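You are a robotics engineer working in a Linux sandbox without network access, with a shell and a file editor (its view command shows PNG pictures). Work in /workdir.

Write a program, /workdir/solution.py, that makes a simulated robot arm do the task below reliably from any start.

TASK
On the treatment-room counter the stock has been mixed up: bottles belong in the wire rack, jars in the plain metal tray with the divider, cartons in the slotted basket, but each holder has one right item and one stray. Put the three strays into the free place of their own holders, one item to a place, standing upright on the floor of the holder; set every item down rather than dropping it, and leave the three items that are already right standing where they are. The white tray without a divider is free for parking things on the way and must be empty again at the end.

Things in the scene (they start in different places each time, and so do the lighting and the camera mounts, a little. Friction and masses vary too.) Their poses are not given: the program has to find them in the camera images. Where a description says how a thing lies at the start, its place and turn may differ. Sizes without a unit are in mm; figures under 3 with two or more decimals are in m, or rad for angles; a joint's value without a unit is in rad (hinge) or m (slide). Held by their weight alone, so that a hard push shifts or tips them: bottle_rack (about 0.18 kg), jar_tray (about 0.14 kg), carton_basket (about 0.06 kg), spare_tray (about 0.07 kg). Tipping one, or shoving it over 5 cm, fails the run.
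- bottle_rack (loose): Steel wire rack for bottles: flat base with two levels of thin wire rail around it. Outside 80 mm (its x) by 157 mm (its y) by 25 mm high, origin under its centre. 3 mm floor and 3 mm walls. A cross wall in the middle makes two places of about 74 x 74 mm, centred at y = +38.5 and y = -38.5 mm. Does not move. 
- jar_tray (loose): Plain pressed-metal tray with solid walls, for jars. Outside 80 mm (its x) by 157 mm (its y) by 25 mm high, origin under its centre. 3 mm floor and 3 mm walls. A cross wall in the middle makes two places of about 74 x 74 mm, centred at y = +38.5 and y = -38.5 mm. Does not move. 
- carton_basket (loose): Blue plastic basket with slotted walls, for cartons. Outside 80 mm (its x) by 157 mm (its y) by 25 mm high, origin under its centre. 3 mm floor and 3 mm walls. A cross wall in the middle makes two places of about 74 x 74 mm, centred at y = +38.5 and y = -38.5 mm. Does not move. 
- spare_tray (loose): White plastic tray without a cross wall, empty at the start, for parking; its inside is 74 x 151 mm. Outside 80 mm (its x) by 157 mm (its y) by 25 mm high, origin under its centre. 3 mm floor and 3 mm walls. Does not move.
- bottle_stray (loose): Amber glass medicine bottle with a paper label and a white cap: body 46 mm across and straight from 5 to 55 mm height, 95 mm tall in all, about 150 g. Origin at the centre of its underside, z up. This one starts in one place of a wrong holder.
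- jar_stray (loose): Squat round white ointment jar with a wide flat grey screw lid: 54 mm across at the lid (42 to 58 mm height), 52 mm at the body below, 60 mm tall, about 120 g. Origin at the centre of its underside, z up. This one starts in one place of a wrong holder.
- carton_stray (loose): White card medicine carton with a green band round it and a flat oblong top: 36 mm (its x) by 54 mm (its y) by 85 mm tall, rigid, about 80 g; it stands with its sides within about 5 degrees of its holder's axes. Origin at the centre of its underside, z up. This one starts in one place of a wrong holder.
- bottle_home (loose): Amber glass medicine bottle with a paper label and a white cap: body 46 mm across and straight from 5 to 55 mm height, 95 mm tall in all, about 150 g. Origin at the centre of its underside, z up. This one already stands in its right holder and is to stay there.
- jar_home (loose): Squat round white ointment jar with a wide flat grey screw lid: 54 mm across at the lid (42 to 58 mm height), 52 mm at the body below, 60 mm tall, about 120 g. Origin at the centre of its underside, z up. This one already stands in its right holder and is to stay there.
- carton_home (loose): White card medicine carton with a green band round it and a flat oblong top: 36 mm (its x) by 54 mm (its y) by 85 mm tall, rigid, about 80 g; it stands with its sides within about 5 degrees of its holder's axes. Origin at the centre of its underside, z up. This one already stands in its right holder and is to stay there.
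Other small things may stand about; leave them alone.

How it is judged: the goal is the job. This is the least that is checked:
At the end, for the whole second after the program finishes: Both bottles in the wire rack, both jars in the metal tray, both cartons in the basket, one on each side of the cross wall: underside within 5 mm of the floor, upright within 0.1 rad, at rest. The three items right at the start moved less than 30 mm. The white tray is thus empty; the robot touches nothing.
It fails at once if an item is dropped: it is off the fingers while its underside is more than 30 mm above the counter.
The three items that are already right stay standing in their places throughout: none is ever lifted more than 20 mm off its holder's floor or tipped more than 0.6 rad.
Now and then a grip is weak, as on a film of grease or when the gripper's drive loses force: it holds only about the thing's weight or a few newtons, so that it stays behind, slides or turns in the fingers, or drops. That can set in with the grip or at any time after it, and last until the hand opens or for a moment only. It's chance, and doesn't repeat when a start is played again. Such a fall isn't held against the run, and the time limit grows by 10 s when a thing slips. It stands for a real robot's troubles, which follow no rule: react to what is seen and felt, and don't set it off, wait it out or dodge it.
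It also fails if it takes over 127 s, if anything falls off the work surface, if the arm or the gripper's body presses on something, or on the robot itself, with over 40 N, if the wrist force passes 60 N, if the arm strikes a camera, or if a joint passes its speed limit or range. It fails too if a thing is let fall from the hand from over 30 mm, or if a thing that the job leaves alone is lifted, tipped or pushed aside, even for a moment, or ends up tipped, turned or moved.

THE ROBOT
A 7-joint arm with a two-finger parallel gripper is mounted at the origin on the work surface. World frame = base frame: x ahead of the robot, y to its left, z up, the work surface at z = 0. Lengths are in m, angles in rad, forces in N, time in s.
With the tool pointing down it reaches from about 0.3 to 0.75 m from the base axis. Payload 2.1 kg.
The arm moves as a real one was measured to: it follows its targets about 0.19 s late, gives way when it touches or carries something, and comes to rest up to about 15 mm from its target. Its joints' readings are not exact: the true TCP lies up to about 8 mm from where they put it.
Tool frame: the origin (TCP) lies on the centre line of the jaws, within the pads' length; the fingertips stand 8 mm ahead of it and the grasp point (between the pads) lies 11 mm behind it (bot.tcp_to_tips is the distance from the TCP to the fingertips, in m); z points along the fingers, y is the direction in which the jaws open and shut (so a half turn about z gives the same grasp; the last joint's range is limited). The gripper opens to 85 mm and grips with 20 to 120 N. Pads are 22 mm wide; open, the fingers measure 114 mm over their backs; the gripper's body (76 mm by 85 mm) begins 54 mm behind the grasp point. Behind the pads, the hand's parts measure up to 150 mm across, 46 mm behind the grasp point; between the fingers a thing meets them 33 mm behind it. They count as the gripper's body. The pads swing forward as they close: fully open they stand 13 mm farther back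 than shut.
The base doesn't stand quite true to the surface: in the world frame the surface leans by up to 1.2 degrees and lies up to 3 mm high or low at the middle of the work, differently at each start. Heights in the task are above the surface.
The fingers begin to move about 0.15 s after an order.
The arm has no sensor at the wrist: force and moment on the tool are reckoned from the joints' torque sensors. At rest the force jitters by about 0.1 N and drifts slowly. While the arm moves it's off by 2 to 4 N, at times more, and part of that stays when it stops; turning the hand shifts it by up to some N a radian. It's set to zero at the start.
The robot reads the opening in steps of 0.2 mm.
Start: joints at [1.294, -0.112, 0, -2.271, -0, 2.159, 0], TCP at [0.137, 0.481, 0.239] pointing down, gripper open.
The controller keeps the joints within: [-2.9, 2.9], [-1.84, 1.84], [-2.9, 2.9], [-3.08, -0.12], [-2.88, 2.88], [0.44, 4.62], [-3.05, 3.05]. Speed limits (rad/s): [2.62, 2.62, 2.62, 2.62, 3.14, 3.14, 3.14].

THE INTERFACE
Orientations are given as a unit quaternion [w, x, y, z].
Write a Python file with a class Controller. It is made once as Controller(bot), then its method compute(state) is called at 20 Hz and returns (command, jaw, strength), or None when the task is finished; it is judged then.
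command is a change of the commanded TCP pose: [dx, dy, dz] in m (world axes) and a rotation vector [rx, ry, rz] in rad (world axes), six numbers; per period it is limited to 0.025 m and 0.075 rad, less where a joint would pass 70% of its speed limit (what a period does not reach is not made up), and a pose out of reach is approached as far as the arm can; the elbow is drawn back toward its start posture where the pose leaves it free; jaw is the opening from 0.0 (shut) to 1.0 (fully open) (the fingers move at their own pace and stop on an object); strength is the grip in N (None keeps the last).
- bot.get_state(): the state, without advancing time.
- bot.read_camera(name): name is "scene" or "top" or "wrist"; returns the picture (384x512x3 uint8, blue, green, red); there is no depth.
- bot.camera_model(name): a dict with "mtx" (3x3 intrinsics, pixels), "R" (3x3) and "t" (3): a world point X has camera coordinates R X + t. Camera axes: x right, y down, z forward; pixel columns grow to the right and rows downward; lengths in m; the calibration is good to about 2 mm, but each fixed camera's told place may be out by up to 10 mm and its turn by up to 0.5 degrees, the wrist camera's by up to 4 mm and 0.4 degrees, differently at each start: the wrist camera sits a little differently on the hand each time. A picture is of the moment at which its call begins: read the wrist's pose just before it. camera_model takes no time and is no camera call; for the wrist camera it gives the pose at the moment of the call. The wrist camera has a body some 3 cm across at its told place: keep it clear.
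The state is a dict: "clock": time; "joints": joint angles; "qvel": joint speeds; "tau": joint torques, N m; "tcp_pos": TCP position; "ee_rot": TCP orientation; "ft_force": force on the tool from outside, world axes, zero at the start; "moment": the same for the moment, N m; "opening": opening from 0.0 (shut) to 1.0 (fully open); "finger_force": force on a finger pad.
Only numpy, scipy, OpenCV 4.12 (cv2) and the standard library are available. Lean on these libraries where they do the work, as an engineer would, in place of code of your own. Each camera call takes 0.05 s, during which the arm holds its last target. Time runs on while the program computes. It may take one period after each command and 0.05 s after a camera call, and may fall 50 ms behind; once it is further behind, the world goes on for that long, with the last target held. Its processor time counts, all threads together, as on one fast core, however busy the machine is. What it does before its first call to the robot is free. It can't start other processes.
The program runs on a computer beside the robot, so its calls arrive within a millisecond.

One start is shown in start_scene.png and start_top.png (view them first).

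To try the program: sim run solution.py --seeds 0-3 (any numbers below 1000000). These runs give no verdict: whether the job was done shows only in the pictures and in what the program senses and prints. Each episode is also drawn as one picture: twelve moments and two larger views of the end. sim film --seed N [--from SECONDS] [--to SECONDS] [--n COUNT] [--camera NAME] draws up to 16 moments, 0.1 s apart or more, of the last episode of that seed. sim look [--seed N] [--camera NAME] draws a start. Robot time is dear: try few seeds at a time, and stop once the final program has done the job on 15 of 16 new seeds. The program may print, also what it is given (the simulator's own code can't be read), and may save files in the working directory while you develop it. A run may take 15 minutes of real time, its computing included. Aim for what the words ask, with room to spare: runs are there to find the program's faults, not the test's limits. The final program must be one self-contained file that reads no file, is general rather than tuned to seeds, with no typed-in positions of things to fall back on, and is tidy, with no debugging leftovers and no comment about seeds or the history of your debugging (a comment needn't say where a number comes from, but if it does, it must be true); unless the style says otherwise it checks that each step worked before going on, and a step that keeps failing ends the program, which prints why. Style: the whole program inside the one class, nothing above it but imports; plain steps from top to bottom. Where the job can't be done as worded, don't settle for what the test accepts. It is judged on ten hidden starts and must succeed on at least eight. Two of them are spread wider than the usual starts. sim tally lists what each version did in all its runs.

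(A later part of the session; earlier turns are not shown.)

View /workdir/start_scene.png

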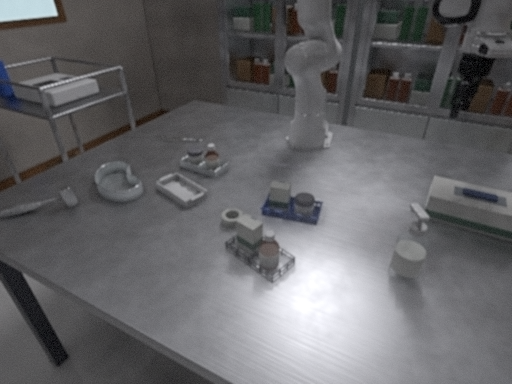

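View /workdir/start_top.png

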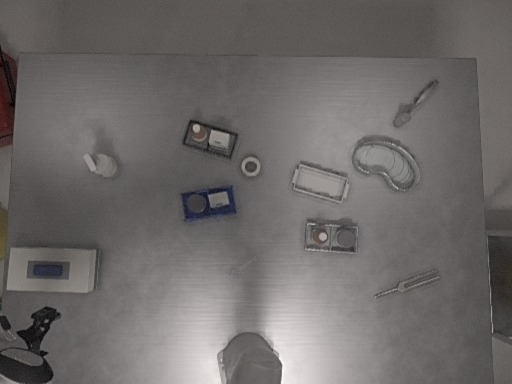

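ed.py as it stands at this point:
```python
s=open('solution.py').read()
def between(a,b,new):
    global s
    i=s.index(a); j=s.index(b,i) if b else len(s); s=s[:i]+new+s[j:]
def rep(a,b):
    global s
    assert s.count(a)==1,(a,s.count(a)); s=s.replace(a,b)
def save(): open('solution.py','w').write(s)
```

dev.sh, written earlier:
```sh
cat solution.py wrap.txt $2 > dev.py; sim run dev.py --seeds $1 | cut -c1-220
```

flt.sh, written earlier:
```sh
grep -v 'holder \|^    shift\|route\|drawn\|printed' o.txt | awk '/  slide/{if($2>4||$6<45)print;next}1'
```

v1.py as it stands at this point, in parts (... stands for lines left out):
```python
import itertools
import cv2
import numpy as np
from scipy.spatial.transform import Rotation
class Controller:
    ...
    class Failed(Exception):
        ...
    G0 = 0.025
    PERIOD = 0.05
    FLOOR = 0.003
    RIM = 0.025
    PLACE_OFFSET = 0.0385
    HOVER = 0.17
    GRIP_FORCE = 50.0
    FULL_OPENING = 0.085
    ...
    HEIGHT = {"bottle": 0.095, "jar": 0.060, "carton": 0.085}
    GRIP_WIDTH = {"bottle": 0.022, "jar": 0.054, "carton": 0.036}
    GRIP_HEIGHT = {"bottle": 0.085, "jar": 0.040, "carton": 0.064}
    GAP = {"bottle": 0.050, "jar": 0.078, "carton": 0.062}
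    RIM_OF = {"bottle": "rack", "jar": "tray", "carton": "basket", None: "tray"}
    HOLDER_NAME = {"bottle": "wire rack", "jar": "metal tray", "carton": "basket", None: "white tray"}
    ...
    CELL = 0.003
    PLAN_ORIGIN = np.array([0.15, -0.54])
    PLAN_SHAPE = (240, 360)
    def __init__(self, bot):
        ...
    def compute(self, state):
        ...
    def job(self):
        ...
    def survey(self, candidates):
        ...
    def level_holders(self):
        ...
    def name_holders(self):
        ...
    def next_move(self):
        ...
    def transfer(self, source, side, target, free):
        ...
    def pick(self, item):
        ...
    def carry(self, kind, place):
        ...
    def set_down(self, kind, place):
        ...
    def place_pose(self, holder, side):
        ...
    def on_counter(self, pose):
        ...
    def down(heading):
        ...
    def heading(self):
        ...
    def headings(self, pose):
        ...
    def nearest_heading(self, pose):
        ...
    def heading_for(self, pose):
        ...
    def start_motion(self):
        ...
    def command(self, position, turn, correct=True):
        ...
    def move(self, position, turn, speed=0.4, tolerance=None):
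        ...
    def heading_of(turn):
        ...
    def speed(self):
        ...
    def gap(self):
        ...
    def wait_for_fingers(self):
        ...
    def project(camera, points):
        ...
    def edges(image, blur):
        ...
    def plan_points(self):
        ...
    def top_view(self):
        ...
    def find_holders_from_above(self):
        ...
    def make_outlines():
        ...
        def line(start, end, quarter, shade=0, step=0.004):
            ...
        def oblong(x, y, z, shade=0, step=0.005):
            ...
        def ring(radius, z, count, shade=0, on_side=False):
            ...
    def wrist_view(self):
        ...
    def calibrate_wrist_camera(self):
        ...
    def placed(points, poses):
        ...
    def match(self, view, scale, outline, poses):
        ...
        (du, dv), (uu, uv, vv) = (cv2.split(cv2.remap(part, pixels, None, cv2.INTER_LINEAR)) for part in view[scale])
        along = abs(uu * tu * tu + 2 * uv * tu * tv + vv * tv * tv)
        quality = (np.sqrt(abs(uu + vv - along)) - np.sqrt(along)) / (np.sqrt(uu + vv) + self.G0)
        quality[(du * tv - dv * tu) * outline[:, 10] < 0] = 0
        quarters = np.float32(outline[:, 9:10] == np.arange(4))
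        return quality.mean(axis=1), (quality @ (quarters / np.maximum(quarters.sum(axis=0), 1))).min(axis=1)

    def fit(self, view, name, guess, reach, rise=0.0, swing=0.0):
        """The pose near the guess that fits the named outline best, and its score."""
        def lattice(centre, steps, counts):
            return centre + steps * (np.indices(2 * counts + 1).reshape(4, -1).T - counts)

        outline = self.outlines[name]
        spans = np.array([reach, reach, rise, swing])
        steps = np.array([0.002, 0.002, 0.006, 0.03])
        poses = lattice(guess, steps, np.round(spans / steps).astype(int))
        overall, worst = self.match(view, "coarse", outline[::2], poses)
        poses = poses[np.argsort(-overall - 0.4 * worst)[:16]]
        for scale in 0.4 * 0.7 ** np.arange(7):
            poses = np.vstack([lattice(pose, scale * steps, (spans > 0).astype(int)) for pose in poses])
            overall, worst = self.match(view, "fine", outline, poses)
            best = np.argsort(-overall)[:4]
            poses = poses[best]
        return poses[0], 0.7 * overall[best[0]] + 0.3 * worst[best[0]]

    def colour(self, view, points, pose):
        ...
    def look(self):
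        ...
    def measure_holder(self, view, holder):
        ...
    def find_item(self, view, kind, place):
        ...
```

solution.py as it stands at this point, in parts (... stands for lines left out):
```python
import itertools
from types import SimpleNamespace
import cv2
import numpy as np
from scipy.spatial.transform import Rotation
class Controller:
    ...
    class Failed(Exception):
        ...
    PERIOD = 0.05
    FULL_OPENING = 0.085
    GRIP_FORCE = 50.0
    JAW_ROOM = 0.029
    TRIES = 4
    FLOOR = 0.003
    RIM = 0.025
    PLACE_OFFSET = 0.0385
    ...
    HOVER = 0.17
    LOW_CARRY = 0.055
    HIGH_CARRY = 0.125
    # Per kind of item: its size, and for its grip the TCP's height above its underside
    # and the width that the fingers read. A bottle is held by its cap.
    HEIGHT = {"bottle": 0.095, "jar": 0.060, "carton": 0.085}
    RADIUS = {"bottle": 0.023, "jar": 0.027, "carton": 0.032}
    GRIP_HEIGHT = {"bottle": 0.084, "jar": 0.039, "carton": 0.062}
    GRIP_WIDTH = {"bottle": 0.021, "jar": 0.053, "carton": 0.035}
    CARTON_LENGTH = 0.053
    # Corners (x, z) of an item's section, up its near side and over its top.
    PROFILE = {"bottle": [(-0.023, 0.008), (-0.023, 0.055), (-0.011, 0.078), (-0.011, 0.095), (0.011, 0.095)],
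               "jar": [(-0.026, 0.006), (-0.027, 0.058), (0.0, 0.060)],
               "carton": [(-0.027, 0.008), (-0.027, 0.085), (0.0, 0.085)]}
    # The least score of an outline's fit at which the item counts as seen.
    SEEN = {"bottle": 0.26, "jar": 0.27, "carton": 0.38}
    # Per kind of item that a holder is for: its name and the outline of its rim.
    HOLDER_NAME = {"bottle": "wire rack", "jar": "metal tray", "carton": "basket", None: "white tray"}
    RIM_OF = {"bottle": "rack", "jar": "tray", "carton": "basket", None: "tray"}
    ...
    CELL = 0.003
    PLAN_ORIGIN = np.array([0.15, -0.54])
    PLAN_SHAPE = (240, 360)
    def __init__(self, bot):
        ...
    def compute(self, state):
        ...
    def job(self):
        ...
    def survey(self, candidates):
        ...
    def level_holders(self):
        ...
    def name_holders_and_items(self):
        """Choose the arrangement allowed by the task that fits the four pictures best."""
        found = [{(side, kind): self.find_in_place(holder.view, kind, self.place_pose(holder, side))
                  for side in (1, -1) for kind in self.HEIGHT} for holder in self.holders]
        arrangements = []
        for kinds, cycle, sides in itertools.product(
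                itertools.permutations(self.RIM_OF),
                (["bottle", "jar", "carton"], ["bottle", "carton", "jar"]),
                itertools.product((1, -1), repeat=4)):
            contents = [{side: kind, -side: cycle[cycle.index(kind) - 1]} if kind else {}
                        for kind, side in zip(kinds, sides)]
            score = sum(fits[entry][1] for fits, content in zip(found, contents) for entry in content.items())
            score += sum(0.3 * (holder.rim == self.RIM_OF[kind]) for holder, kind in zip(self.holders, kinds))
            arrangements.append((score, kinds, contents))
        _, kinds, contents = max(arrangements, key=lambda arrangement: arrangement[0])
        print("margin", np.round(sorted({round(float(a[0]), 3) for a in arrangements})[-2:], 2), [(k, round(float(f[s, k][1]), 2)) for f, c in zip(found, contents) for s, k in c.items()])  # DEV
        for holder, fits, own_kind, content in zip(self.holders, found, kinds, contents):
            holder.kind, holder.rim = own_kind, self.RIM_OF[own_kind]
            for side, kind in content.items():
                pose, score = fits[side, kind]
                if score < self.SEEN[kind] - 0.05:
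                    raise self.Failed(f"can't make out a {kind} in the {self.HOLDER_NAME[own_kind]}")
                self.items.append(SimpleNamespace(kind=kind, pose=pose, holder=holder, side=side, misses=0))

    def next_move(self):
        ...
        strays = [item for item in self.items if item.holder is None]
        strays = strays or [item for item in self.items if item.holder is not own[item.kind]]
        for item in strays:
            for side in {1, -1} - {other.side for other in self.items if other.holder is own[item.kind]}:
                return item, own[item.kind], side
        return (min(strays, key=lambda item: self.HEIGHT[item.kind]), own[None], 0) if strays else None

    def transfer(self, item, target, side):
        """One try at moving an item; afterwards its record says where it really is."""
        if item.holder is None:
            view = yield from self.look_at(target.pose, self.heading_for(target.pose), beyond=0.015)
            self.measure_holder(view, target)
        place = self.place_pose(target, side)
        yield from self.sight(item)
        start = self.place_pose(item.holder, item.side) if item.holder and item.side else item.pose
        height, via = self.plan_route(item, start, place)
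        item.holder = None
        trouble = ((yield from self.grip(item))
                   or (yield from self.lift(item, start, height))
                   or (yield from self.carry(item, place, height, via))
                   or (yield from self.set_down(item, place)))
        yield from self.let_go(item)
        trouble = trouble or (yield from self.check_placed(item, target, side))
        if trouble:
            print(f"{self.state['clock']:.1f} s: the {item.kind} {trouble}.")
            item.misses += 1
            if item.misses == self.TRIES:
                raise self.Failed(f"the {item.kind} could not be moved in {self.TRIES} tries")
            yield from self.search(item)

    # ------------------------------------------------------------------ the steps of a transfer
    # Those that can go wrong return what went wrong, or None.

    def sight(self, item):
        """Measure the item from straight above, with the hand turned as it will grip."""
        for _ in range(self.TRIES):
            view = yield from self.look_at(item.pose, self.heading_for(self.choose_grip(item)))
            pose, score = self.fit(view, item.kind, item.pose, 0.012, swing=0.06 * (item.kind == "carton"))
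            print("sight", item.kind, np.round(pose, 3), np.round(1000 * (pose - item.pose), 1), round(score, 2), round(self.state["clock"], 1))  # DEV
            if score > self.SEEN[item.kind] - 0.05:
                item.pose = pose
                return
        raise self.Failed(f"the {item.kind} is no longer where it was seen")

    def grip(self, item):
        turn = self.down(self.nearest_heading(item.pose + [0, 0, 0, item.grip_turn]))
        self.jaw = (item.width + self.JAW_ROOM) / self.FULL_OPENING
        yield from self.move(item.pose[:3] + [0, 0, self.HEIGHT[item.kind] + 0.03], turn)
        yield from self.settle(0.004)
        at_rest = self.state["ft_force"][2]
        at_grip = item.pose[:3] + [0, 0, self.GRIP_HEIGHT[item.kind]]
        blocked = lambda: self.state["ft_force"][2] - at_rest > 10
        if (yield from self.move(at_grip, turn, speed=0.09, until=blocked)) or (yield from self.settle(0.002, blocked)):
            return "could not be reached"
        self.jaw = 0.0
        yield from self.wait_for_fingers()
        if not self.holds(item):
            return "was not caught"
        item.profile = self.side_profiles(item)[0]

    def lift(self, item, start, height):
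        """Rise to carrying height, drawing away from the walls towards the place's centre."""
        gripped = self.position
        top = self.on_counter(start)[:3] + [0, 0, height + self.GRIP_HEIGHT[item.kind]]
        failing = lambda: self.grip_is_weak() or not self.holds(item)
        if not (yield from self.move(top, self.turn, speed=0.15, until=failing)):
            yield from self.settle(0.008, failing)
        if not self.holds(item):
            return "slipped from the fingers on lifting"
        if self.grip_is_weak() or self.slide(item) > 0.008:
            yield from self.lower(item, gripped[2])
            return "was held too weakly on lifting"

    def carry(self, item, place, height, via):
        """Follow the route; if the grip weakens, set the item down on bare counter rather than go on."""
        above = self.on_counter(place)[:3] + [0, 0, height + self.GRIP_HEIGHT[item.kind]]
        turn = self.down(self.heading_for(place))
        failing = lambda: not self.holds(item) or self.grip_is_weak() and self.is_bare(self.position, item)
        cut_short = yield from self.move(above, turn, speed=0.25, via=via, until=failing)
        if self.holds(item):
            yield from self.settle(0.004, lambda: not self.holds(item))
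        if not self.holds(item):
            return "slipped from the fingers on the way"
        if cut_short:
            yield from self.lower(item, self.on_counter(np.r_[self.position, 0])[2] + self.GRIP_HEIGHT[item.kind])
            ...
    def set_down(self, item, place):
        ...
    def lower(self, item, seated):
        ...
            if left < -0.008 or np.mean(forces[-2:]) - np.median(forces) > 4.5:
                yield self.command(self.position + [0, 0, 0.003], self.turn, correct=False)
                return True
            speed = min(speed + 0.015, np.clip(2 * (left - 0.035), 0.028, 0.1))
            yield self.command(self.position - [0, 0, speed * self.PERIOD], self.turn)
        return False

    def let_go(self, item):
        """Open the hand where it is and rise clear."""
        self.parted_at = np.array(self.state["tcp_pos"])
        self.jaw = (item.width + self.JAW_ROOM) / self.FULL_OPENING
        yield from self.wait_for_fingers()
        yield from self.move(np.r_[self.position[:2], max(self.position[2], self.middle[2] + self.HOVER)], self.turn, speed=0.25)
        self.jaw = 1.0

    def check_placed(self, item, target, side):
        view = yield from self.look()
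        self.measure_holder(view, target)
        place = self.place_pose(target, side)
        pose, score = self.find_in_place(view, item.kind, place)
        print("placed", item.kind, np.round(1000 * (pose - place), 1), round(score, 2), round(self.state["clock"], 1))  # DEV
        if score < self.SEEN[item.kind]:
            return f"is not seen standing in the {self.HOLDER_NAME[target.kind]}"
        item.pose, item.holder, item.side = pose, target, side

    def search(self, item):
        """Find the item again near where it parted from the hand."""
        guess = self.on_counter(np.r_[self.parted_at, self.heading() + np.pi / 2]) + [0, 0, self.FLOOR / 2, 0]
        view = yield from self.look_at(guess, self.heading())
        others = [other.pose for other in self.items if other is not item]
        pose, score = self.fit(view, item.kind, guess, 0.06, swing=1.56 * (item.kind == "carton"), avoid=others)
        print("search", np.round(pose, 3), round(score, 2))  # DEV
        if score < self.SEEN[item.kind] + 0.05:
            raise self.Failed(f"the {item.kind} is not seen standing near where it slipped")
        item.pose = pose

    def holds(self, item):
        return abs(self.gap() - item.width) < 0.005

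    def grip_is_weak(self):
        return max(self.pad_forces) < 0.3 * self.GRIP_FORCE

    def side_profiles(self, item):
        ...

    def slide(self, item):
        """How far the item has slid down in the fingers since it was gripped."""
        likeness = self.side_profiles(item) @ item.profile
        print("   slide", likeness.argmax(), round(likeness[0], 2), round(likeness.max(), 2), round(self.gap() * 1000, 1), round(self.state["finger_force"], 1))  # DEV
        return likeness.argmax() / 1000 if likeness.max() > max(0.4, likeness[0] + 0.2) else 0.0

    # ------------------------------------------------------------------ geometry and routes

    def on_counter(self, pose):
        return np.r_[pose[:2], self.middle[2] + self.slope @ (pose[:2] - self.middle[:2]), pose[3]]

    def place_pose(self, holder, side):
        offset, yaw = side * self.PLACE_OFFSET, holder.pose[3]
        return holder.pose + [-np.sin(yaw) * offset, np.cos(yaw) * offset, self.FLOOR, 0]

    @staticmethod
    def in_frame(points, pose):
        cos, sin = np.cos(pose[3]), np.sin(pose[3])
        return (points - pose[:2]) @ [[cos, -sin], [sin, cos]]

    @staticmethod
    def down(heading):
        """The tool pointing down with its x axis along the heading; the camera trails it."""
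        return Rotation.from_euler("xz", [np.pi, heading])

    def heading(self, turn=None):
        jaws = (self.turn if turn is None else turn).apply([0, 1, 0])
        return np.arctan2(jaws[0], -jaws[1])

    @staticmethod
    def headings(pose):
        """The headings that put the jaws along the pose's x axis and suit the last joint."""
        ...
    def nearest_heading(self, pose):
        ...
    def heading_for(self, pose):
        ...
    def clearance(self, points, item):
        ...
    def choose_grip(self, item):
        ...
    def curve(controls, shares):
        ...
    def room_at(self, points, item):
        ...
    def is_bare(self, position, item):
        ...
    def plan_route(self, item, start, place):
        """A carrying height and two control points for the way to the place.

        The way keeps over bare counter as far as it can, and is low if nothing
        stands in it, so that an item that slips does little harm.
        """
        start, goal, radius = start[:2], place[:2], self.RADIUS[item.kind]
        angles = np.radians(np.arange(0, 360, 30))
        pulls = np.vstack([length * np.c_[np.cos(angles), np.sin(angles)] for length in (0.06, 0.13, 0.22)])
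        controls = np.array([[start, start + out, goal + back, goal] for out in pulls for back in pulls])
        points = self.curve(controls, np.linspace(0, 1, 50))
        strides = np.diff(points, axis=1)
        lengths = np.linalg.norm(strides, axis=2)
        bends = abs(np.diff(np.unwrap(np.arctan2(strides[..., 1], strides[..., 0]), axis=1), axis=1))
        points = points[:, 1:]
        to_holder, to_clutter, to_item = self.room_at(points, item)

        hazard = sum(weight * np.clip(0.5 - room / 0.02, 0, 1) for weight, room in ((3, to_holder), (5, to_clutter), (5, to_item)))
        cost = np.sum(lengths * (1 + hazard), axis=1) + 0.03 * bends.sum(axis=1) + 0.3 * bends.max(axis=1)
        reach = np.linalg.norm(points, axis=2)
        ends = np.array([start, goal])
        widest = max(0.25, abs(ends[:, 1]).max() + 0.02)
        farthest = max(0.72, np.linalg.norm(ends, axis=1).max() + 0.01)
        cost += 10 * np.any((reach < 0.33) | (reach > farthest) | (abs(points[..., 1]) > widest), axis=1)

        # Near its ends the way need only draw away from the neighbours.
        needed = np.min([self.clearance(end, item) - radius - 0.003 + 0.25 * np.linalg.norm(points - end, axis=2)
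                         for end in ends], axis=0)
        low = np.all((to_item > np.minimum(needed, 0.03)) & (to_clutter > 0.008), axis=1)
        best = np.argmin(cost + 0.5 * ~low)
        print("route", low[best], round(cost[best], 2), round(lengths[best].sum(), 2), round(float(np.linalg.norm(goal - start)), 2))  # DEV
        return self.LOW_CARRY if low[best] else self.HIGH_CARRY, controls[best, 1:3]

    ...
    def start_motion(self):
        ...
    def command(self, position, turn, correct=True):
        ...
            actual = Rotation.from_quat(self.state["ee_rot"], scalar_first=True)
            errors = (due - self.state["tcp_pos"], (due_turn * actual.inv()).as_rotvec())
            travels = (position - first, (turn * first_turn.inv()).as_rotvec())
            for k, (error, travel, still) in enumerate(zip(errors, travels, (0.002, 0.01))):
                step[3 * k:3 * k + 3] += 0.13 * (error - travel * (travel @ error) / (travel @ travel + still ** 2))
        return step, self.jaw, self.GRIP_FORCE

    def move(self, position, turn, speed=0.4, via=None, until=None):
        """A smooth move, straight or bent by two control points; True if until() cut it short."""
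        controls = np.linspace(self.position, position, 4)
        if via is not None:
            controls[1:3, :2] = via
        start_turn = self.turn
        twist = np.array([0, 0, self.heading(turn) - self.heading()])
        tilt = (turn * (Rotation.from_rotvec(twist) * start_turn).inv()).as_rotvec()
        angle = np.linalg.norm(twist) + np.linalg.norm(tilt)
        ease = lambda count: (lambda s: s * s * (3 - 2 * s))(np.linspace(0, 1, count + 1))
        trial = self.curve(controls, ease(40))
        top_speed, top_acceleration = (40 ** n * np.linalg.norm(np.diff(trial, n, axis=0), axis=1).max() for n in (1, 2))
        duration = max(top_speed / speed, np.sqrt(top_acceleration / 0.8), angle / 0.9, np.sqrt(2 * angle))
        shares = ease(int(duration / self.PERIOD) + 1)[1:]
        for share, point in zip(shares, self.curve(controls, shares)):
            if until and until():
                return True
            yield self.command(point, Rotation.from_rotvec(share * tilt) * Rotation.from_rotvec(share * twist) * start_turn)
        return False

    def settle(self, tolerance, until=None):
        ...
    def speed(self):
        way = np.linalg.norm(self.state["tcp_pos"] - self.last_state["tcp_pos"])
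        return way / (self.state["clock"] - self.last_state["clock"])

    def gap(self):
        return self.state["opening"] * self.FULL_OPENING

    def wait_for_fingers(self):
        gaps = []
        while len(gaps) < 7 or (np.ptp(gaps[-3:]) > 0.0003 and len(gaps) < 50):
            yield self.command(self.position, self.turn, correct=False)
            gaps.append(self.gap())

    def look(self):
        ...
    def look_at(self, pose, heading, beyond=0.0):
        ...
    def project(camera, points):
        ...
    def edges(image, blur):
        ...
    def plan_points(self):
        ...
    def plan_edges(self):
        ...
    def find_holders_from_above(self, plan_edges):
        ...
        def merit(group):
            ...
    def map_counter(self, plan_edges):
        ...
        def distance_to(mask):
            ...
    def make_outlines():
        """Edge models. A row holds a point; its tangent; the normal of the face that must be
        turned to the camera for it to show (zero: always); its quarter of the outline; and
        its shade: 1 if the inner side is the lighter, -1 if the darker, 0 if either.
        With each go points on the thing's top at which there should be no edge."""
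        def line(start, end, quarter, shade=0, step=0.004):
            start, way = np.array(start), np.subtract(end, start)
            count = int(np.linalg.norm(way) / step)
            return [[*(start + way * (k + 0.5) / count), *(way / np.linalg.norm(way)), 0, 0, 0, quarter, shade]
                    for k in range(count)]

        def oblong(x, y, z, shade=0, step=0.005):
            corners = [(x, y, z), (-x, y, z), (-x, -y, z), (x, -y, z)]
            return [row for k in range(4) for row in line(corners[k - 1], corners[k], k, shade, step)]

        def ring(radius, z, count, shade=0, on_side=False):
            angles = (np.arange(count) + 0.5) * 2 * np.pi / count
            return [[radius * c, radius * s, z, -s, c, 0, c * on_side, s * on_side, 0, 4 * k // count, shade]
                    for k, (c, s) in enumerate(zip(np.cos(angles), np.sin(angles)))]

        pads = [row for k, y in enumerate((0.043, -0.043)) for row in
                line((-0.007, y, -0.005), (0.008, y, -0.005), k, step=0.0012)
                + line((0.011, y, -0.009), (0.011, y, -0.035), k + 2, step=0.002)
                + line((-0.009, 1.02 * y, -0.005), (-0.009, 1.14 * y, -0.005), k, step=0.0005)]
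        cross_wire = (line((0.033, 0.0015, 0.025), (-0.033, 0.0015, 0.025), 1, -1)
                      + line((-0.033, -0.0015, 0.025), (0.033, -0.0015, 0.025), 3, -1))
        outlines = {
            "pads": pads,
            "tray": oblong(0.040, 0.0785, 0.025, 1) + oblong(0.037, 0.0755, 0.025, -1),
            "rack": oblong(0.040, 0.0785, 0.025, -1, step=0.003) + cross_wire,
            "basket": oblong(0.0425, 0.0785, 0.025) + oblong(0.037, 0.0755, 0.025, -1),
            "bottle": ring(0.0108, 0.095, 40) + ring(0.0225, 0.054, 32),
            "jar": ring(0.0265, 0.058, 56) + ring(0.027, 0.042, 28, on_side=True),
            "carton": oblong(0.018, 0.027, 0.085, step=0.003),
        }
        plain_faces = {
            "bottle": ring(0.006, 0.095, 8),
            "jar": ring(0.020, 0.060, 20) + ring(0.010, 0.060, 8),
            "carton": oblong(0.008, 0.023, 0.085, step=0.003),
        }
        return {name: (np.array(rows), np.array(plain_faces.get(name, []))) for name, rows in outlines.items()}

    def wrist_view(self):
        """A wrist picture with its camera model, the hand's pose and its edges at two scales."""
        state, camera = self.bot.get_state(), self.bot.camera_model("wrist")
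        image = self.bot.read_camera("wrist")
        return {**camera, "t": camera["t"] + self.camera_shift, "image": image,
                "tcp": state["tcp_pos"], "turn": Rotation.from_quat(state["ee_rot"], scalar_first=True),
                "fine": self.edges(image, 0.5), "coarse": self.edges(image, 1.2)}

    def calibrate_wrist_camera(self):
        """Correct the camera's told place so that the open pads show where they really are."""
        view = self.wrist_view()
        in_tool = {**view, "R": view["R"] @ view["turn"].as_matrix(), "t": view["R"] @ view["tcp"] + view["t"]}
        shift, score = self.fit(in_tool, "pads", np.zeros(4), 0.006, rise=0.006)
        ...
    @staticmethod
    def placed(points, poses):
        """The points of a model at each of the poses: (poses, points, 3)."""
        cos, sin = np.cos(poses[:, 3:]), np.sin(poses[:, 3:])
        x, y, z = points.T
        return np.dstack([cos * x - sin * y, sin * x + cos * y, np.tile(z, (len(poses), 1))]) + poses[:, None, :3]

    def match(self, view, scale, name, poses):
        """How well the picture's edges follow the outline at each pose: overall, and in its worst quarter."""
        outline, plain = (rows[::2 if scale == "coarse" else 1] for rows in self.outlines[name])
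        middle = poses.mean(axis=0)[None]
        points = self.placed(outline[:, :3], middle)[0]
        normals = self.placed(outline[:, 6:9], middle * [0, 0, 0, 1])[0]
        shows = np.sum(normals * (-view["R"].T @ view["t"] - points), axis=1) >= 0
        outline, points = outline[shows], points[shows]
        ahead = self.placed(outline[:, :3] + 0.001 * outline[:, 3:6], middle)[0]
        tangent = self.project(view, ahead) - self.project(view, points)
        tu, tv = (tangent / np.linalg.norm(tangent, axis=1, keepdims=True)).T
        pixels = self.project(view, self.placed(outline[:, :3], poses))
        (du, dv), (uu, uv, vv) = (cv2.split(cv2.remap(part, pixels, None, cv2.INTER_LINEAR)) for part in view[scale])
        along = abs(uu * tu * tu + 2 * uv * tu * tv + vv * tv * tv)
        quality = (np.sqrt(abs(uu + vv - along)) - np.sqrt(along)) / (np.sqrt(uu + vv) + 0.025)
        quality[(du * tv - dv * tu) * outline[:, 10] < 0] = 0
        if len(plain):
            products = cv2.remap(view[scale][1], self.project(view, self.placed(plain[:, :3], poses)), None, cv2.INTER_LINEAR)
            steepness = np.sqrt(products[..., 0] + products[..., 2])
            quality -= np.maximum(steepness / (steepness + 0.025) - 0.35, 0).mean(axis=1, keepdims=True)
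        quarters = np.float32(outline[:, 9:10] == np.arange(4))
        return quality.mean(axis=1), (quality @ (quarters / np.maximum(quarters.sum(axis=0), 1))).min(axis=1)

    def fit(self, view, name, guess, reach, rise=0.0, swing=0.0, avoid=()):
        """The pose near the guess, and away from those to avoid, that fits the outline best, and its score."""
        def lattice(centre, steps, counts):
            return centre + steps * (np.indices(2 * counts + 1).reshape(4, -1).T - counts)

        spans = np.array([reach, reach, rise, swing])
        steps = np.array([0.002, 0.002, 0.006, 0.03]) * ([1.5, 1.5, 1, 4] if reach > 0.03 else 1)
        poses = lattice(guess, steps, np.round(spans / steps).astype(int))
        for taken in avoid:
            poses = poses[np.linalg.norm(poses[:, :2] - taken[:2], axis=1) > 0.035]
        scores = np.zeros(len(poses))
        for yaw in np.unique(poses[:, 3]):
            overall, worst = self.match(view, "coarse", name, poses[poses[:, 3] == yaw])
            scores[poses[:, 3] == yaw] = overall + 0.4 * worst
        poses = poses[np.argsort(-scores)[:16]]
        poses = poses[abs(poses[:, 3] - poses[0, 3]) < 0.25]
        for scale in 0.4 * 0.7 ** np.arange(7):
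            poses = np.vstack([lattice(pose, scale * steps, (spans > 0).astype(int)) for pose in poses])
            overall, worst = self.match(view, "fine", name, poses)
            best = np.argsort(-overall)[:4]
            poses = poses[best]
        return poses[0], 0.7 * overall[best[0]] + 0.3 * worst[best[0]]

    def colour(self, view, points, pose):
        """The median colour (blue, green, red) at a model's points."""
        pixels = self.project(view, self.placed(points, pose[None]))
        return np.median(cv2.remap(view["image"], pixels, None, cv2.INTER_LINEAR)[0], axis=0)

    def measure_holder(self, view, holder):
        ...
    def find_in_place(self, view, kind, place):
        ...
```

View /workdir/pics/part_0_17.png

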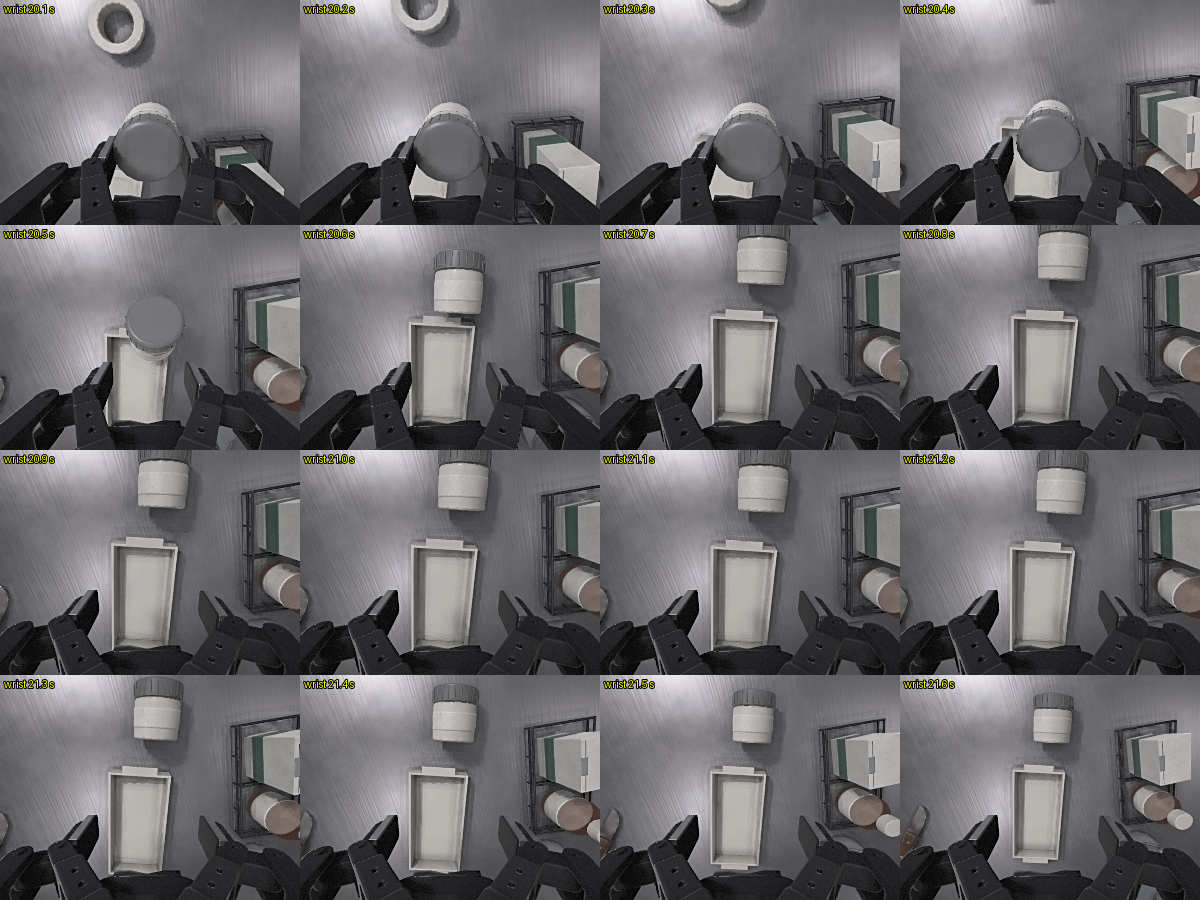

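```bash
cd /workdir; cp solution.py v2.py; python3 - <<'E'
from ed import *
rep('''    # Corners (x, z) of''','''    # For an item lying on its side: how far up its axis it is gripped, and the widths it may have there.
    SIDE_GRIP = {"bottle": 0.043, "jar": 0.041, "carton": 0.060}
    SIDE_WIDTHS = {"bottle": [0.045], "jar": [0.052], "carton": [0.035, 0.053]}
    # Corners (x, z) of''')
rep("self.items.append(SimpleNamespace(kind=kind, pose=pose, holder=holder, side=side, misses=0))",
    "self.items.append(SimpleNamespace(\n                    kind=kind, pose=pose, tilt=Rotation.identity(), holder=holder, side=side, misses=0))")
between("    def transfer(self","    def lift(self",'''    def transfer(self, item, target, side):
        """One try at moving an item; afterwards its record says where it really is."""
        if item.misses:
            view = yield from self.look_at(target.pose, self.heading_for(target.pose), beyond=0.015)
            self.measure_holder(view, target)
        place = self.place_pose(target, side)
        source, item.holder = item.holder, None
        trouble = yield from self.sight(item)
        if not trouble:
            start = self.place_pose(source, item.side) if source and item.side else item.pose
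            height, via = self.plan_route(item, start, place)
            trouble = ((yield from self.grip_top(item))
                       or (yield from self.lift(item, start, height))
                       or (yield from self.carry(item, place, height, via))
                       or (yield from self.set_down(item, place)))
            yield from self.let_go(item)
            trouble = trouble or (yield from self.check_placed(item, target, side))
        if trouble:
            yield from self.recover(item, trouble)

    def recover(self, item, trouble):
        """Find the item again, and stand it up if it lies on its side."""
        while True:
            if trouble:
                print(f"{self.state['clock']:.1f} s: the {item.kind} {trouble}.")
                item.misses += 1
                if item.misses == self.TRIES:
                    raise self.Failed(f"the {item.kind} could not be moved in {self.TRIES} tries")
            if not (yield from self.find_standing(item)):
                yield from self.search(item)
            if item.tilt.magnitude() < np.radians(50):
                return
            trouble = yield from self.stand_up(item)

    # ------------------------------------------------------------------ the steps of a transfer
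    # Those that can go wrong return what went wrong, or None.

    def sight(self, item):
        """Measure a standing item from above, with the hand turned as it will grip."""
        self.last_seen = item.pose
        view = yield from self.look_at(item.pose, self.heading_for(self.choose_grip(item)))
        if item.tilt.magnitude() > 0:
            return None
        pose, score = self.fit(view, item.kind, item.pose, 0.012, swing=0.06 * (item.kind == "carton"))
        print("sight", item.kind, np.round(pose, 3), np.round(1000 * (pose - item.pose), 1), round(score, 2), round(self.state["clock"], 1))  # DEV
        if score < self.SEEN[item.kind] - 0.05:
            return "is not where it was seen"
        item.pose = pose

    def grip_top(self, item):
        turn = item.tilt * self.down(self.nearest_heading(item.pose + [0, 0, 0, item.grip_turn]))
        at_grip = item.pose[:3] + item.tilt.apply([0, 0, self.GRIP_HEIGHT[item.kind]])
        run_up = self.HEIGHT[item.kind] + 0.03 - self.GRIP_HEIGHT[item.kind]
        if not (yield from self.reach(item, at_grip, turn, run_up)):
            return "could not be reached"
        yield from self.set_jaw(0.0)
        if not self.holds(item):
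            return "was not caught"
        item.profile = self.side_profiles(item)[0]

    def reach(self, item, at_grip, turn, run_up):
        """Open the hand and advance along the fingers; False if they meet something."""
        self.jaw = (item.width + self.JAW_ROOM) / self.FULL_OPENING
        yield from self.move(at_grip - turn.apply([0, 0, run_up]), turn)
        yield from self.settle(0.004)
        at_rest = self.state["ft_force"][2]
        blocked = lambda: self.state["ft_force"][2] - at_rest > 9
        if (yield from self.move(at_grip, turn, speed=0.09, until=blocked)) or (yield from self.settle(0.002, blocked)):
            yield from self.move(self.state["tcp_pos"] - [0, 0, 0.004], turn, correct=False)
            return False
        return True

''')
between("    def let_go","    def check_placed",'''    def let_go(self, item):
        """Open the hand where it is, back off along the fingers and rise clear."""
        self.last_seen = self.on_counter(np.r_[self.state["tcp_pos"], self.heading() + np.pi / 2 - item.grip_turn])
        yield from self.set_jaw((item.width + self.JAW_ROOM) / self.FULL_OPENING)
        back = self.turn.apply([0, 0, -1])
        if back[2] < 0.98:
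            yield from self.move(self.position + 0.08 * back, self.turn, speed=0.2)
        hover = max(self.position[2], self.last_seen[2] + self.HOVER)
        yield from self.move(np.r_[self.position[:2], hover], self.down(self.heading()), speed=0.25)
        self.jaw = 1.0

''')
rep("        item.pose, item.holder, item.side = pose, target, side","        item.pose, item.tilt, item.holder, item.side = pose, Rotation.identity(), target, side")
between("    def search(self","    def holds(","")
rep("    # ------------------------------------------------------------------ geometry and routes",'''    # ------------------------------------------------------------------ after a slip

    def find_standing(self, item):
        """True if the item stands where it left the hand, with nothing there to lean on."""
        guess = self.on_counter(self.last_seen)
        over_place = any(np.linalg.norm(self.place_pose(holder, side)[:2] - guess[:2]) < 0.012
                         for holder in self.holders for side in ((1, -1) if holder.kind else (0,)))
        if not (over_place or self.is_bare(guess, item)):
            return False
        guess[2] += self.FLOOR * over_place
        view = yield from self.look_at(guess, self.heading())
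        pose, score = self.fit(view, item.kind, guess, 0.02, swing=0.15 * (item.kind == "carton"))
        print("standing", np.round(pose, 3), round(score, 2))  # DEV
        item.pose, item.tilt = pose, Rotation.identity()
        return score > self.SEEN[item.kind] + 0.1

    def search(self, item):
        """Find the item, however it lies: roughly from high up, then from two sides."""
        centre = self.on_counter(self.last_seen)
        views = [(yield from self.look_at(centre + [0, 0, 0.07, 0], self.heading(), beyond=0.03))]
        pose, _ = self.fit_fallen(views, item, centre, 0.12)
        centre = self.on_counter(pose[:4] + [0, 0, 0, np.pi / 2])
        heading = self.heading_for(centre) if pose[4] > 0.8 else self.heading()
        for beyond in (0.08, -0.01):
            views.append((yield from self.look_at(centre + [0, 0, 0.02, 0], heading, beyond)))
        pose, score = self.fit_fallen(views, item, centre, 0.02)
        print("search", np.round(pose, 3), round(score, 2), round(self.state["clock"], 1))  # DEV
        if score < 0.25:
            raise self.Failed(f"the {item.kind} is not to be seen near where it slipped")
        yaw, pitch, roll = pose[3:]
        item.tilt = Rotation.from_euler("ZYZ", [yaw, pitch, -yaw]) if pitch else Rotation.identity()
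        underside = pose[:3] - item.tilt.apply([0, 0, self.HEIGHT[item.kind] / 2])
        item.pose = np.r_[underside, (yaw + (roll if item.kind == "carton" else np.pi / 2)) % np.pi]

    def stand_up(self, item):
        """Lay the item on clear counter; there grip it at a slant and turn it upright."""
        spot = self.clear_spot(item)
        along = np.array([np.cos(spot[3]), np.sin(spot[3]), 0])
        axis = item.tilt.apply([0, 0, 1])
        heading = self.nearest_heading(np.r_[item.pose[:3], np.arctan2(axis[1], axis[0]) + np.pi / 2])
        trouble = yield from self.turn_over(item, self.down(heading), spot, along)
        if trouble:
            return trouble
        yield from self.search(item)
        axis = item.tilt.apply([0, 0, 1])
        if axis @ along < 0.8:
            return "did not stay as it was laid"
        slanted = self.down(np.arctan2(axis[1], axis[0])) * Rotation.from_euler("y", -np.pi / 4)
        return (yield from self.turn_over(item, slanted, spot, np.array([0.0, 0.0, 1.0])))

    def turn_over(self, item, turn, spot, new_axis):
        """Grip a lying item from the side and set it down on the spot with its axis as given."""
        axis, up = item.tilt.apply([0, 0, 1]), self.SIDE_GRIP[item.kind]
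        jaws = turn.apply([0, 1, 0])
        crosswise = abs(item.tilt.apply([np.cos(item.pose[3]), np.sin(item.pose[3]), 0]) @ jaws) < 0.7
        item.width, item.grip_turn = self.SIDE_WIDTHS[item.kind][-1 if crosswise else 0], 0.0
        half_depth = self.SIDE_WIDTHS[item.kind][0 if crosswise else -1] / 2
        on_axis = item.pose[:3] + up * axis
        at_grip = on_axis + [0, 0, 0.003]
        at_grip[2] = max(at_grip[2], self.on_counter(spot * [0, 0, 0, 1] + np.r_[at_grip, 0])[2] + 0.023)
        trouble = None
        if not (yield from self.reach(item, at_grip, turn, 0.07)) and self.state["tcp_pos"][2] > on_axis[2] + 0.008:
            trouble = "could not be reached"
        else:
            yield from self.set_jaw(0.0)
            at_grip = self.state["tcp_pos"]
            # Swing about the vertical into the spot's direction, then pitch about the jaws' axis.
            swing = Rotation.from_euler("z", spot[3] - np.arctan2(axis[1], axis[0]))
            change = Rotation.align_vectors(new_axis, swing.apply(axis))[0] * swing
            rest = spot[:3] + [0, 0, up if new_axis[2] else half_depth] + change.apply(at_grip - on_axis)
            clear = 0.05 if new_axis[2] else self.HIGH_CARRY
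            lost = lambda: not self.holds(item)
            if (lost() or (yield from self.move(at_grip + [0, 0, clear], turn, speed=0.15, until=lost))
                    or (yield from self.move(rest + [0, 0, clear], change * turn, speed=0.25, until=lost))
                    or (yield from self.settle(0.005, lost))
                    or not (yield from self.lower(item, rest[2]))):
                trouble = "slipped from the fingers on being turned"
        yield from self.let_go(item)
        return trouble

    def clear_spot(self, item):
        """The bare spot, and direction across the arm, with most room for the slanted hand."""
        reach, bearing, side = (grid.ravel() for grid in np.meshgrid(
            np.arange(0.36, 0.71, 0.01), np.arange(-0.6, 0.61, 0.03), (1, -1)))
        spots = np.c_[reach * np.cos(bearing), reach * np.sin(bearing)]
        yaws = bearing + side * np.pi / 2
        along = np.c_[np.cos(yaws), np.sin(yaws)]
        rooms = self.room_at(spots + np.linspace(-0.15, 0.1, 11)[:, None, None] * along, item)
        room = np.min([rooms[0, 4:9].min(axis=0) - 0.02, rooms[1].min(axis=0) - 0.02, rooms[2].min(axis=0) - 0.04], axis=0)
        merit = np.minimum(room, 0.025) - 0.04 * np.linalg.norm(spots - item.pose[:2], axis=1) - (abs(spots[:, 1]) > 0.28)
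        best = merit.argmax()
        print("spot", np.round(spots[best], 3), round(yaws[best], 2), round(room[best], 3))  # DEV
        if room[best] < -0.015:
            raise self.Failed(f"there is no room to stand the {item.kind} up")
        return self.on_counter(np.r_[spots[best], 0, yaws[best]])

    # ------------------------------------------------------------------ geometry and routes''')
rep('''        low = np.all((to_item''','''        low = (item.tilt.magnitude() == 0) & np.all((to_item''')
rep("def move(self, position, turn, speed=0.4, via=None, until=None):","def move(self, position, turn, speed=0.4, via=None, until=None, correct=True):")
rep("            yield self.command(point, Rotation.from_rotvec(share * tilt) * Rotation.from_rotvec(share * twist) * start_turn)",
    "            yield self.command(point, Rotation.from_rotvec(share * twist) * start_turn * Rotation.from_rotvec(share * tilt), correct)")
rep("tilt = (turn * (Rotation.from_rotvec(twist) * start_turn).inv()).as_rotvec()","tilt = ((Rotation.from_rotvec(twist) * start_turn).inv() * turn).as_rotvec()")
rep('''    def wait_for_fingers(self):
        gaps = []''','''    def set_jaw(self, opening):
        """Order an opening and wait until the fingers stop."""
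        self.jaw, gaps = opening, []''')
# outlines
between("        def line(start","        pads = [",'''        def line(start, end, quarter=0, shade=0, step=0.004, normal=(0, 0, 0)):
            start, way = np.array(start), np.subtract(end, start)
            count = int(np.linalg.norm(way) / step)
            return [[*(start + way * (k + 0.5) / count), *(way / np.linalg.norm(way)), *normal, quarter, shade]
                    for k in range(count)]

        def oblong(x, y, z, shade=0, step=0.005, face=None):
            corners = [(x, y, z), (-x, y, z), (-x, -y, z), (x, -y, z)]
            normals = [(1, 0, 0), (0, 1, 0), (-1, 0, 0), (0, -1, 0)] if face == "side" else [(0, 0, face or 0)] * 4
            return [row for k in range(4) for row in line(corners[k - 1], corners[k], k, shade, step, normals[k])]

        def ring(radius, z, count, shade=0, face=None):
            angles = (np.arange(count) + 0.5) * 2 * np.pi / count
            return [[radius * c, radius * s, z, -s, c, 0, *((c, s, 0) if face == "side" else (0, 0, face or 0)), 4 * k // count, shade]
                    for k, (c, s) in enumerate(zip(np.cos(angles), np.sin(angles)))]

        def flanks(*corners):
            return [row for (r0, z0), (r1, z1) in zip(corners, corners[1:]) for side in (1, -1)
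                    for row in line((0, side * r0, z0), (0, side * r1, z1), step=0.003, normal=(-1, 0, -0.6))]

        def centred(rows, height):
            return np.array(rows) - height / 2 * np.eye(11)[2]

''')
rep("ring(0.027, 0.042, 28, on_side=True)",'ring(0.027, 0.042, 28, face="side")')
rep('''step=0.003),
        }
        plain_faces''','''step=0.003),
            "whole bottle": centred(
                flanks((0.023, 0.004), (0.023, 0.056), (0.012, 0.074)) + flanks((0.011, 0.079), (0.011, 0.095))
                + ring(0.022, 0.001, 24, face="side") + ring(0.022, 0.001, 24, face=-1)
                + ring(0.023, 0.012, 32, 1, "side") + ring(0.023, 0.050, 32, -1, "side")
                + ring(0.011, 0.079, 16, 1, "side") + ring(0.011, 0.095, 16, face="side") + ring(0.011, 0.095, 24, face=1), 0.095),
            "whole jar": centred(
                flanks((0.026, 0.003), (0.026, 0.042)) + flanks((0.027, 0.042), (0.027, 0.058))
                + ring(0.025, 0.001, 28, face="side") + ring(0.025, 0.001, 28, face=-1)
                + ring(0.027, 0.042, 48, -1, "side") + ring(0.0265, 0.058, 28, face="side") + ring(0.0265, 0.058, 40, face=1), 0.060),
            "whole carton": centred(
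                [row for x in (1, -1) for y in (1, -1) for normal in ((x, 0, 0), (0, y, 0)) for row in
                 line((0.018 * x, 0.027 * y, 0), (0.018 * x, 0.027 * y, 0.085), step=0.006, normal=normal)]
                + oblong(0.018, 0.027, 0.0, face="side") + oblong(0.018, 0.027, 0.0, face=-1)
                + oblong(0.018, 0.027, 0.019, -1, 0.004, "side") + oblong(0.018, 0.027, 0.041, 1, 0.004, "side")
                + oblong(0.018, 0.027, 0.085, face="side") + oblong(0.018, 0.027, 0.085, face=1), 0.085),
        }
        plain_faces''')
between("    @staticmethod\n    def placed(","    def match(",'''    @staticmethod
    def placed(points, poses):
        """The points of a model at each of the poses: (poses, points, 3). A pose may go on with pitch and roll."""
        angles = np.pad(poses[:, 3:], ((0, 0), (0, 6 - poses.shape[1])))
        return points @ Rotation.from_euler("ZYZ", angles).as_matrix().transpose(0, 2, 1) + poses[:, None, :3]

''')
rep("normals = self.placed(outline[:, 6:9], middle * [0, 0, 0, 1])[0]","normals = self.placed(outline[:, 6:9], middle)[0] - middle[:, :3]")
rep("    def fit(self, view, name, guess, reach, rise=0.0, swing=0.0, avoid=()):\n        \"\"\"The pose near the guess, and away from those to avoid, that fits","    def fit(self, view, name, guess, reach, rise=0.0, swing=0.0):\n        \"\"\"The pose near the guess that fits")
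rep(" * ([1.5, 1.5, 1, 4] if reach > 0.03 else 1)","")
between("        for taken in avoid:","        for scale in 0.4",'''        overall, worst = self.match(view, "coarse", name, poses)
        poses = poses[np.argsort(-overall - 0.4 * worst)[:16]]
''')
rep("    def colour(self",'''    def fit_fallen(self, views, item, centre, reach):
        """The item's centre, yaw, pitch and roll within reach that fit all the views best, and the score."""
        name, boxy = "whole " + item.kind, item.kind == "carton"
        views = [self.without_others(view, item) for view in views]
        points = self.outlines[name][0][:, :3]

        def resting_height(poses):
            return centre[2] + poses[:, 2] - self.placed(points[::3], poses)[..., 2].min(axis=1)

        def score(poses, scale):
            return np.mean([self.match(view, scale, name, poses)[0] for view in views], axis=0)

        offsets = np.arange(-reach, reach, 0.004)
        cells = centre[:2] + np.stack(np.meshgrid(offsets, offsets), axis=-1).reshape(-1, 2)
        cells = cells[self.clearance(cells, item) > 0.012]
        attitudes = [(yaw, 0, 0) for yaw in range(0, 180 if boxy else 1, 12)]
        attitudes += [(yaw, pitch, roll) for pitch, step in ((30, 30), (65, 15), (90, 12), (110, 15))
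                      for yaw in range(0, 360, step) for roll in (0, 90)[:1 + boxy]]
        starts = []
        for attitude in np.radians(attitudes):
            poses = np.c_[cells, np.tile([0, *attitude], (len(cells), 1))]
            poses[:, 2] = resting_height(poses[:1])
            scores = score(poses, "rough")
            starts.append((scores.max() + 0.05 * (attitude[1] == 0), poses[scores.argmax()]))

        # Refine the best starts by random steps. Things rest on the counter, and mostly stand or lie flat.
        random, fits = np.random.default_rng(0), []
        for _, pose in sorted(starts, key=lambda start: -start[0])[:10]:
            leaning = pose[4] not in (0, np.pi / 2)
            spread = np.array([0.003, 0.003, 0.004, 0.1, 0.12 * leaning, 0.1 * (boxy and leaning)])
            for step in range(12):
                poses = pose + np.vstack([np.zeros(6), random.normal(size=(100, 6))]) * spread * 0.8 ** step
                raised = abs(poses[:, 2] - resting_height(poses))
                scores = score(poses, "coarse" if step < 5 else "fine") - 3 * np.maximum(raised - 0.003, 0) - 0.03 * leaning
                pose = poses[scores.argmax()]
            fits.append((pose, scores.max()))
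        print("    fits", [(np.round(np.degrees(p[3:])).astype(int).tolist(), round(float(v), 2)) for p, v in sorted(fits, key=lambda fit: -fit[1])[:6]])  # DEV
        return max(fits, key=lambda fit: fit[1])

    def without_others(self, view, item):
        """The view's edges at three scales, blanked where the other items stand."""
        keep = np.ones(view["image"].shape[:2], np.float32)
        for other in self.items:
            if other is not item:
                middle = other.pose + [0, 0, self.HEIGHT[other.kind] / 2, 0]
                pixels = self.project(view, self.placed(self.outlines["whole " + other.kind][0][:, :3], middle[None])[0])
                cv2.fillConvexPoly(keep, cv2.convexHull(np.int32(pixels)), 0)
        keep = cv2.erode(keep, np.ones((7, 7)))[..., None]
        scales = {"fine": view["fine"], "coarse": view["coarse"], "rough": self.edges(view["image"], 1.8)}
        return {**view, **{scale: [part * keep for part in parts] for scale, parts in scales.items()}}

    def colour(self''')
rep('''rows[::2 if scale == "coarse" else 1]''','''rows[::{"fine": 1, "coarse": 2, "rough": 3}[scale]]''')
save()
E
cat > collect.txt <<'E'

Inner = Controller
class Controller(Inner):
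    def job(s):
        s.start_motion(); s.calibrate_wrist_camera(); pe=s.plan_edges()
        yield from s.survey(s.find_holders_from_above(pe)); s.level_holders(); s.name_holders_and_items(); s.map_counter(pe)
        rng=np.random.default_rng(int(s.middle[0]*1e6)); cases=[]
        for item in sorted([i for i in s.items if i.kind!=i.holder.kind],key=lambda i:i.kind):
            yield from s.sight(item); yield from s.grip_top(item); yield from s.lift(item,item.pose,0.055)
            a=item.holder.pose[3]; d=rng.uniform(0.018,0.052)*rng.choice([1,-1]); e=rng.uniform(0,0.03)*item.side
            yield from s.move(s.position+[d*np.cos(a)-e*np.sin(a),d*np.sin(a)+e*np.cos(a),0],s.turn); yield from s.settle(.01)
            yield from s.let_go(item)
            n=len(s.bot.pics); ctx=(item.kind,s.last_seen.copy(),[(o.kind,o.pose.copy()) for o in s.items if o is not item],s.camera_shift)
            try: yield from s.search(item)
            except s.Failed as e: print(e)
            cases.append((ctx,s.bot.pics[n:])); s.items=[o for o in s.items if o is not item]
        pickle.dump((cases,s.middle,s.slope),open('data/f_%d.pkl'%(time.time()*100%1e7),'wb'))
E
bash dev.sh 19-21 collect.txt > o.txt; bash flt.sh
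```

```text
seed 19: ran (56.07 s, 10.27 s of it while the program computed)
  peaks (forces smoothed over 0.04 s; joint_speed as a share of its limit): {'wrist_N': 7.75, 'joint_speed': 0.39}
    margin [4.27 4.87] [('bottle', 0.53), ('carton', 0.81), ('carton', 0.86), ('jar', 0.47), ('jar', 0.49), ('bottle', 0.51)]
    sight bottle [ 0.682 -0.025  0.01  -0.039] [-0.  -0.5  0.   0. ] 0.47 11.3
        fits [([351, 74, 0], 0.49), ([-9, 72, 0], 0.47), ([-7, 90, 0], 0.47), ([353, 90, 0], 0.47), ([264, 27, 0], 0.46), ([245, 28, 0], 0.46)]
        fits [([353, 79, 0], 0.41), ([352, 90, 0], 0.38), ([-8, 73, 0], 0.37), ([-9, 73, 0], 0.37), ([-7, 90, 0], 0.36), ([352, 90, 0], 0.36)]
    search [ 0.701 -0.03   0.039  6.153  1.375  0.   ] 0.41 24.4
    sight carton [ 0.412  0.127  0.008 -0.296] [-1.2 -2.   0.  -6.4] 0.64 26.8
        fits [([157, 90, 0], 0.65), ([337, 90, 0], 0.54), ([157, 90, 90], 0.44), ([69, 0, 0], 0.37), ([67, 0, 0], 0.37), ([157, 0, 0], 0.34)]
        fits [([157, 90, 0], 0.59), ([157, 90, 0], 0.59), ([157, 90, 0], 0.59), ([157, 84, 3], 0.54), ([158, 90, 3], 0.53), ([337, 90, 0], 0.41)]
    search [0.31  0.138 0.018 2.742 1.571 0.   ] 0.59 39.5
    sight jar [0.564 0.2   0.011 0.043] [0.2 0.5 0.  0. ] 0.49 42.2
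        fits [([180, 57, 0], 0.49), ([-10, 0, 0], 0.42), ([74, 90, 0], 0.4), ([341, 90, 0], 0.38), ([164, 90, 0], 0.36), ([162, 90, 0], 0.35)]
        fits [([182, 54, 0], 0.44), ([182, 54, 0], 0.44), ([182, 54, 0], 0.44), ([2, 129, 0], 0.4), ([361, 129, 0], 0.4), ([1, 130, 0], 0.4)]
    search [0.498 0.191 0.042 3.173 0.945 0.   ] 0.44 54.2
    data/r_2562350.pkl
seed 20: ran (56.53 s, 10.03 s of it while the program computed)
  peaks (forces smoothed over 0.04 s; joint_speed as a share of its limit): {'wrist_N': 8.56, 'joint_speed': 0.53}
    margin [4.4  5.14] [('jar', 0.51), ('bottle', 0.63), ('bottle', 0.68), ('carton', 0.7), ('carton', 0.8), ('jar', 0.61)]
    sight bottle [ 0.654  0.169  0.009 -0.151] [-0.6 -0.1  0.   0. ] 0.48 13.3
        fits [([193, 90, 0], 0.53), ([195, 83, 0], 0.53), ([193, 90, 0], 0.53), ([193, 90, 0], 0.53), ([195, 83, 0], 0.52), ([194, 83, 0], 0.47)]
        fits [([194, 90, 0], 0.5), ([194, 90, 0], 0.5), ([194, 90, 0], 0.5), ([194, 90, 0], 0.5), ([194, 90, 0], 0.5), ([194, 90, 0], 0.47)]
    search [0.5   0.16  0.021 3.383 1.571 0.   ] 0.5 25.1
    sight carton [ 0.58  -0.107  0.009  0.053] [ 0.6 -0.2  0.   6.3] 0.7 27.6
        fits [([189, 70, -4], 0.48), ([191, 90, 0], 0.43), ([191, 90, 0], 0.43), ([2, 0, 0], 0.43), ([92, 0, 0], 0.39), ([92, 0, 0], 0.39)]
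        fits [([188, 72, 6], 0.6), ([188, 72, 5], 0.6), ([187, 81, -6], 0.49), ([188, 90, 0], 0.43), ([184, 116, -8], 0.37), ([189, 90, 90], 0.33)]
    search [ 0.484 -0.083  0.036  3.276  1.248  0.098] 0.6 40.6
    sight jar [ 0.446 -0.197  0.007  0.354] [-1.7 -2.2  0.   0. ] 0.6 43.3
        fits [([197, 90, 0], 0.67), ([197, 90, 0], 0.67), ([197, 91, 0], 0.64), ([16, 98, 0], 0.58), ([16, 90, 0], 0.58), ([18, 90, 0], 0.55)]
        fits [([198, 90, 0], 0.57), ([198, 90, 0], 0.57), ([198, 88, 0], 0.53), ([16, 90, 0], 0.52), ([16, 90, 0], 0.51), ([16, 96, 0], 0.5)]
    search [ 0.44  -0.212  0.037  3.45   1.571  0.   ] 0.57 54.7
    data/r_2561794.pkl
seed 21: ran (59.07 s, 10.22 s of it while the program computed)
  peaks (forces smoothed over 0.04 s; joint_speed as a share of its limit): {'wrist_N': 6.79, 'joint_speed': 0.43}
    margin [4.24 4.93] [('bottle', 0.52), ('carton', 0.78), ('jar', 0.43), ('bottle', 0.64), ('carton', 0.69), ('jar', 0.66)]
    sight bottle [ 0.502 -0.123  0.01   0.138] [-2.  -0.2  0.   0. ] 0.57 15.0
        fits [([204, 22, 0], 0.42), ([186, 108, 0], 0.37), ([4, 75, 0], 0.34), ([3, 90, 0], 0.33), ([3, 90, 0], 0.33), ([1, 105, 0], 0.31)]
        fits [([101, 17, 0], 0.26), ([87, 15, 0], 0.2), ([206, 26, 0], 0.17), ([-16, 0, 0], 0.16), ([215, 90, 0], 0.15), ([235, 90, 0], 0.14)]
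    search [ 0.589 -0.036  0.055  1.761  0.302  0.   ] 0.26 25.5
    sight carton [ 0.592  0.194  0.003 -0.276] [ 0.3 -0.4  0.   1.7] 0.77 27.6
        fits [([338, 90, 0], 0.65), ([339, 110, -2], 0.51), ([75, 0, 0], 0.5), ([165, 78, -3], 0.38), ([76, 0, 0], 0.37), ([76, 0, 0], 0.37)]
        fits [([339, 85, -3], 0.62), ([338, 90, 0], 0.61), ([339, 90, 0], 0.61), ([338, 93, -4], 0.55), ([339, 76, 0], 0.48), ([159, 90, 0], 0.38)]
    search [ 0.699  0.132  0.02   5.916  1.491 -0.048] 0.62 41.7
    sight jar [ 0.622 -0.227  0.012 -0.255] [2.1 2.1 0.  0. ] 0.64 44.8
        fits [([183, 90, 0], 0.49), ([97, 90, 0], 0.48), ([-1, 90, 0], 0.42), ([102, 113, 0], 0.37), ([279, 90, 0], 0.37), ([75, 90, 0], 0.36)]
        fits [([182, 90, 0], 0.4), ([182, 90, 0], 0.4), ([182, 90, 0], 0.4), ([182, 89, 0], 0.38), ([362, 90, 0], 0.3), ([1, 90, 0], 0.29)]
    search [ 0.516 -0.28   0.031  3.175  1.571  0.   ] 0.4 57.2
    data/r_2561389.pkl
3 run
```

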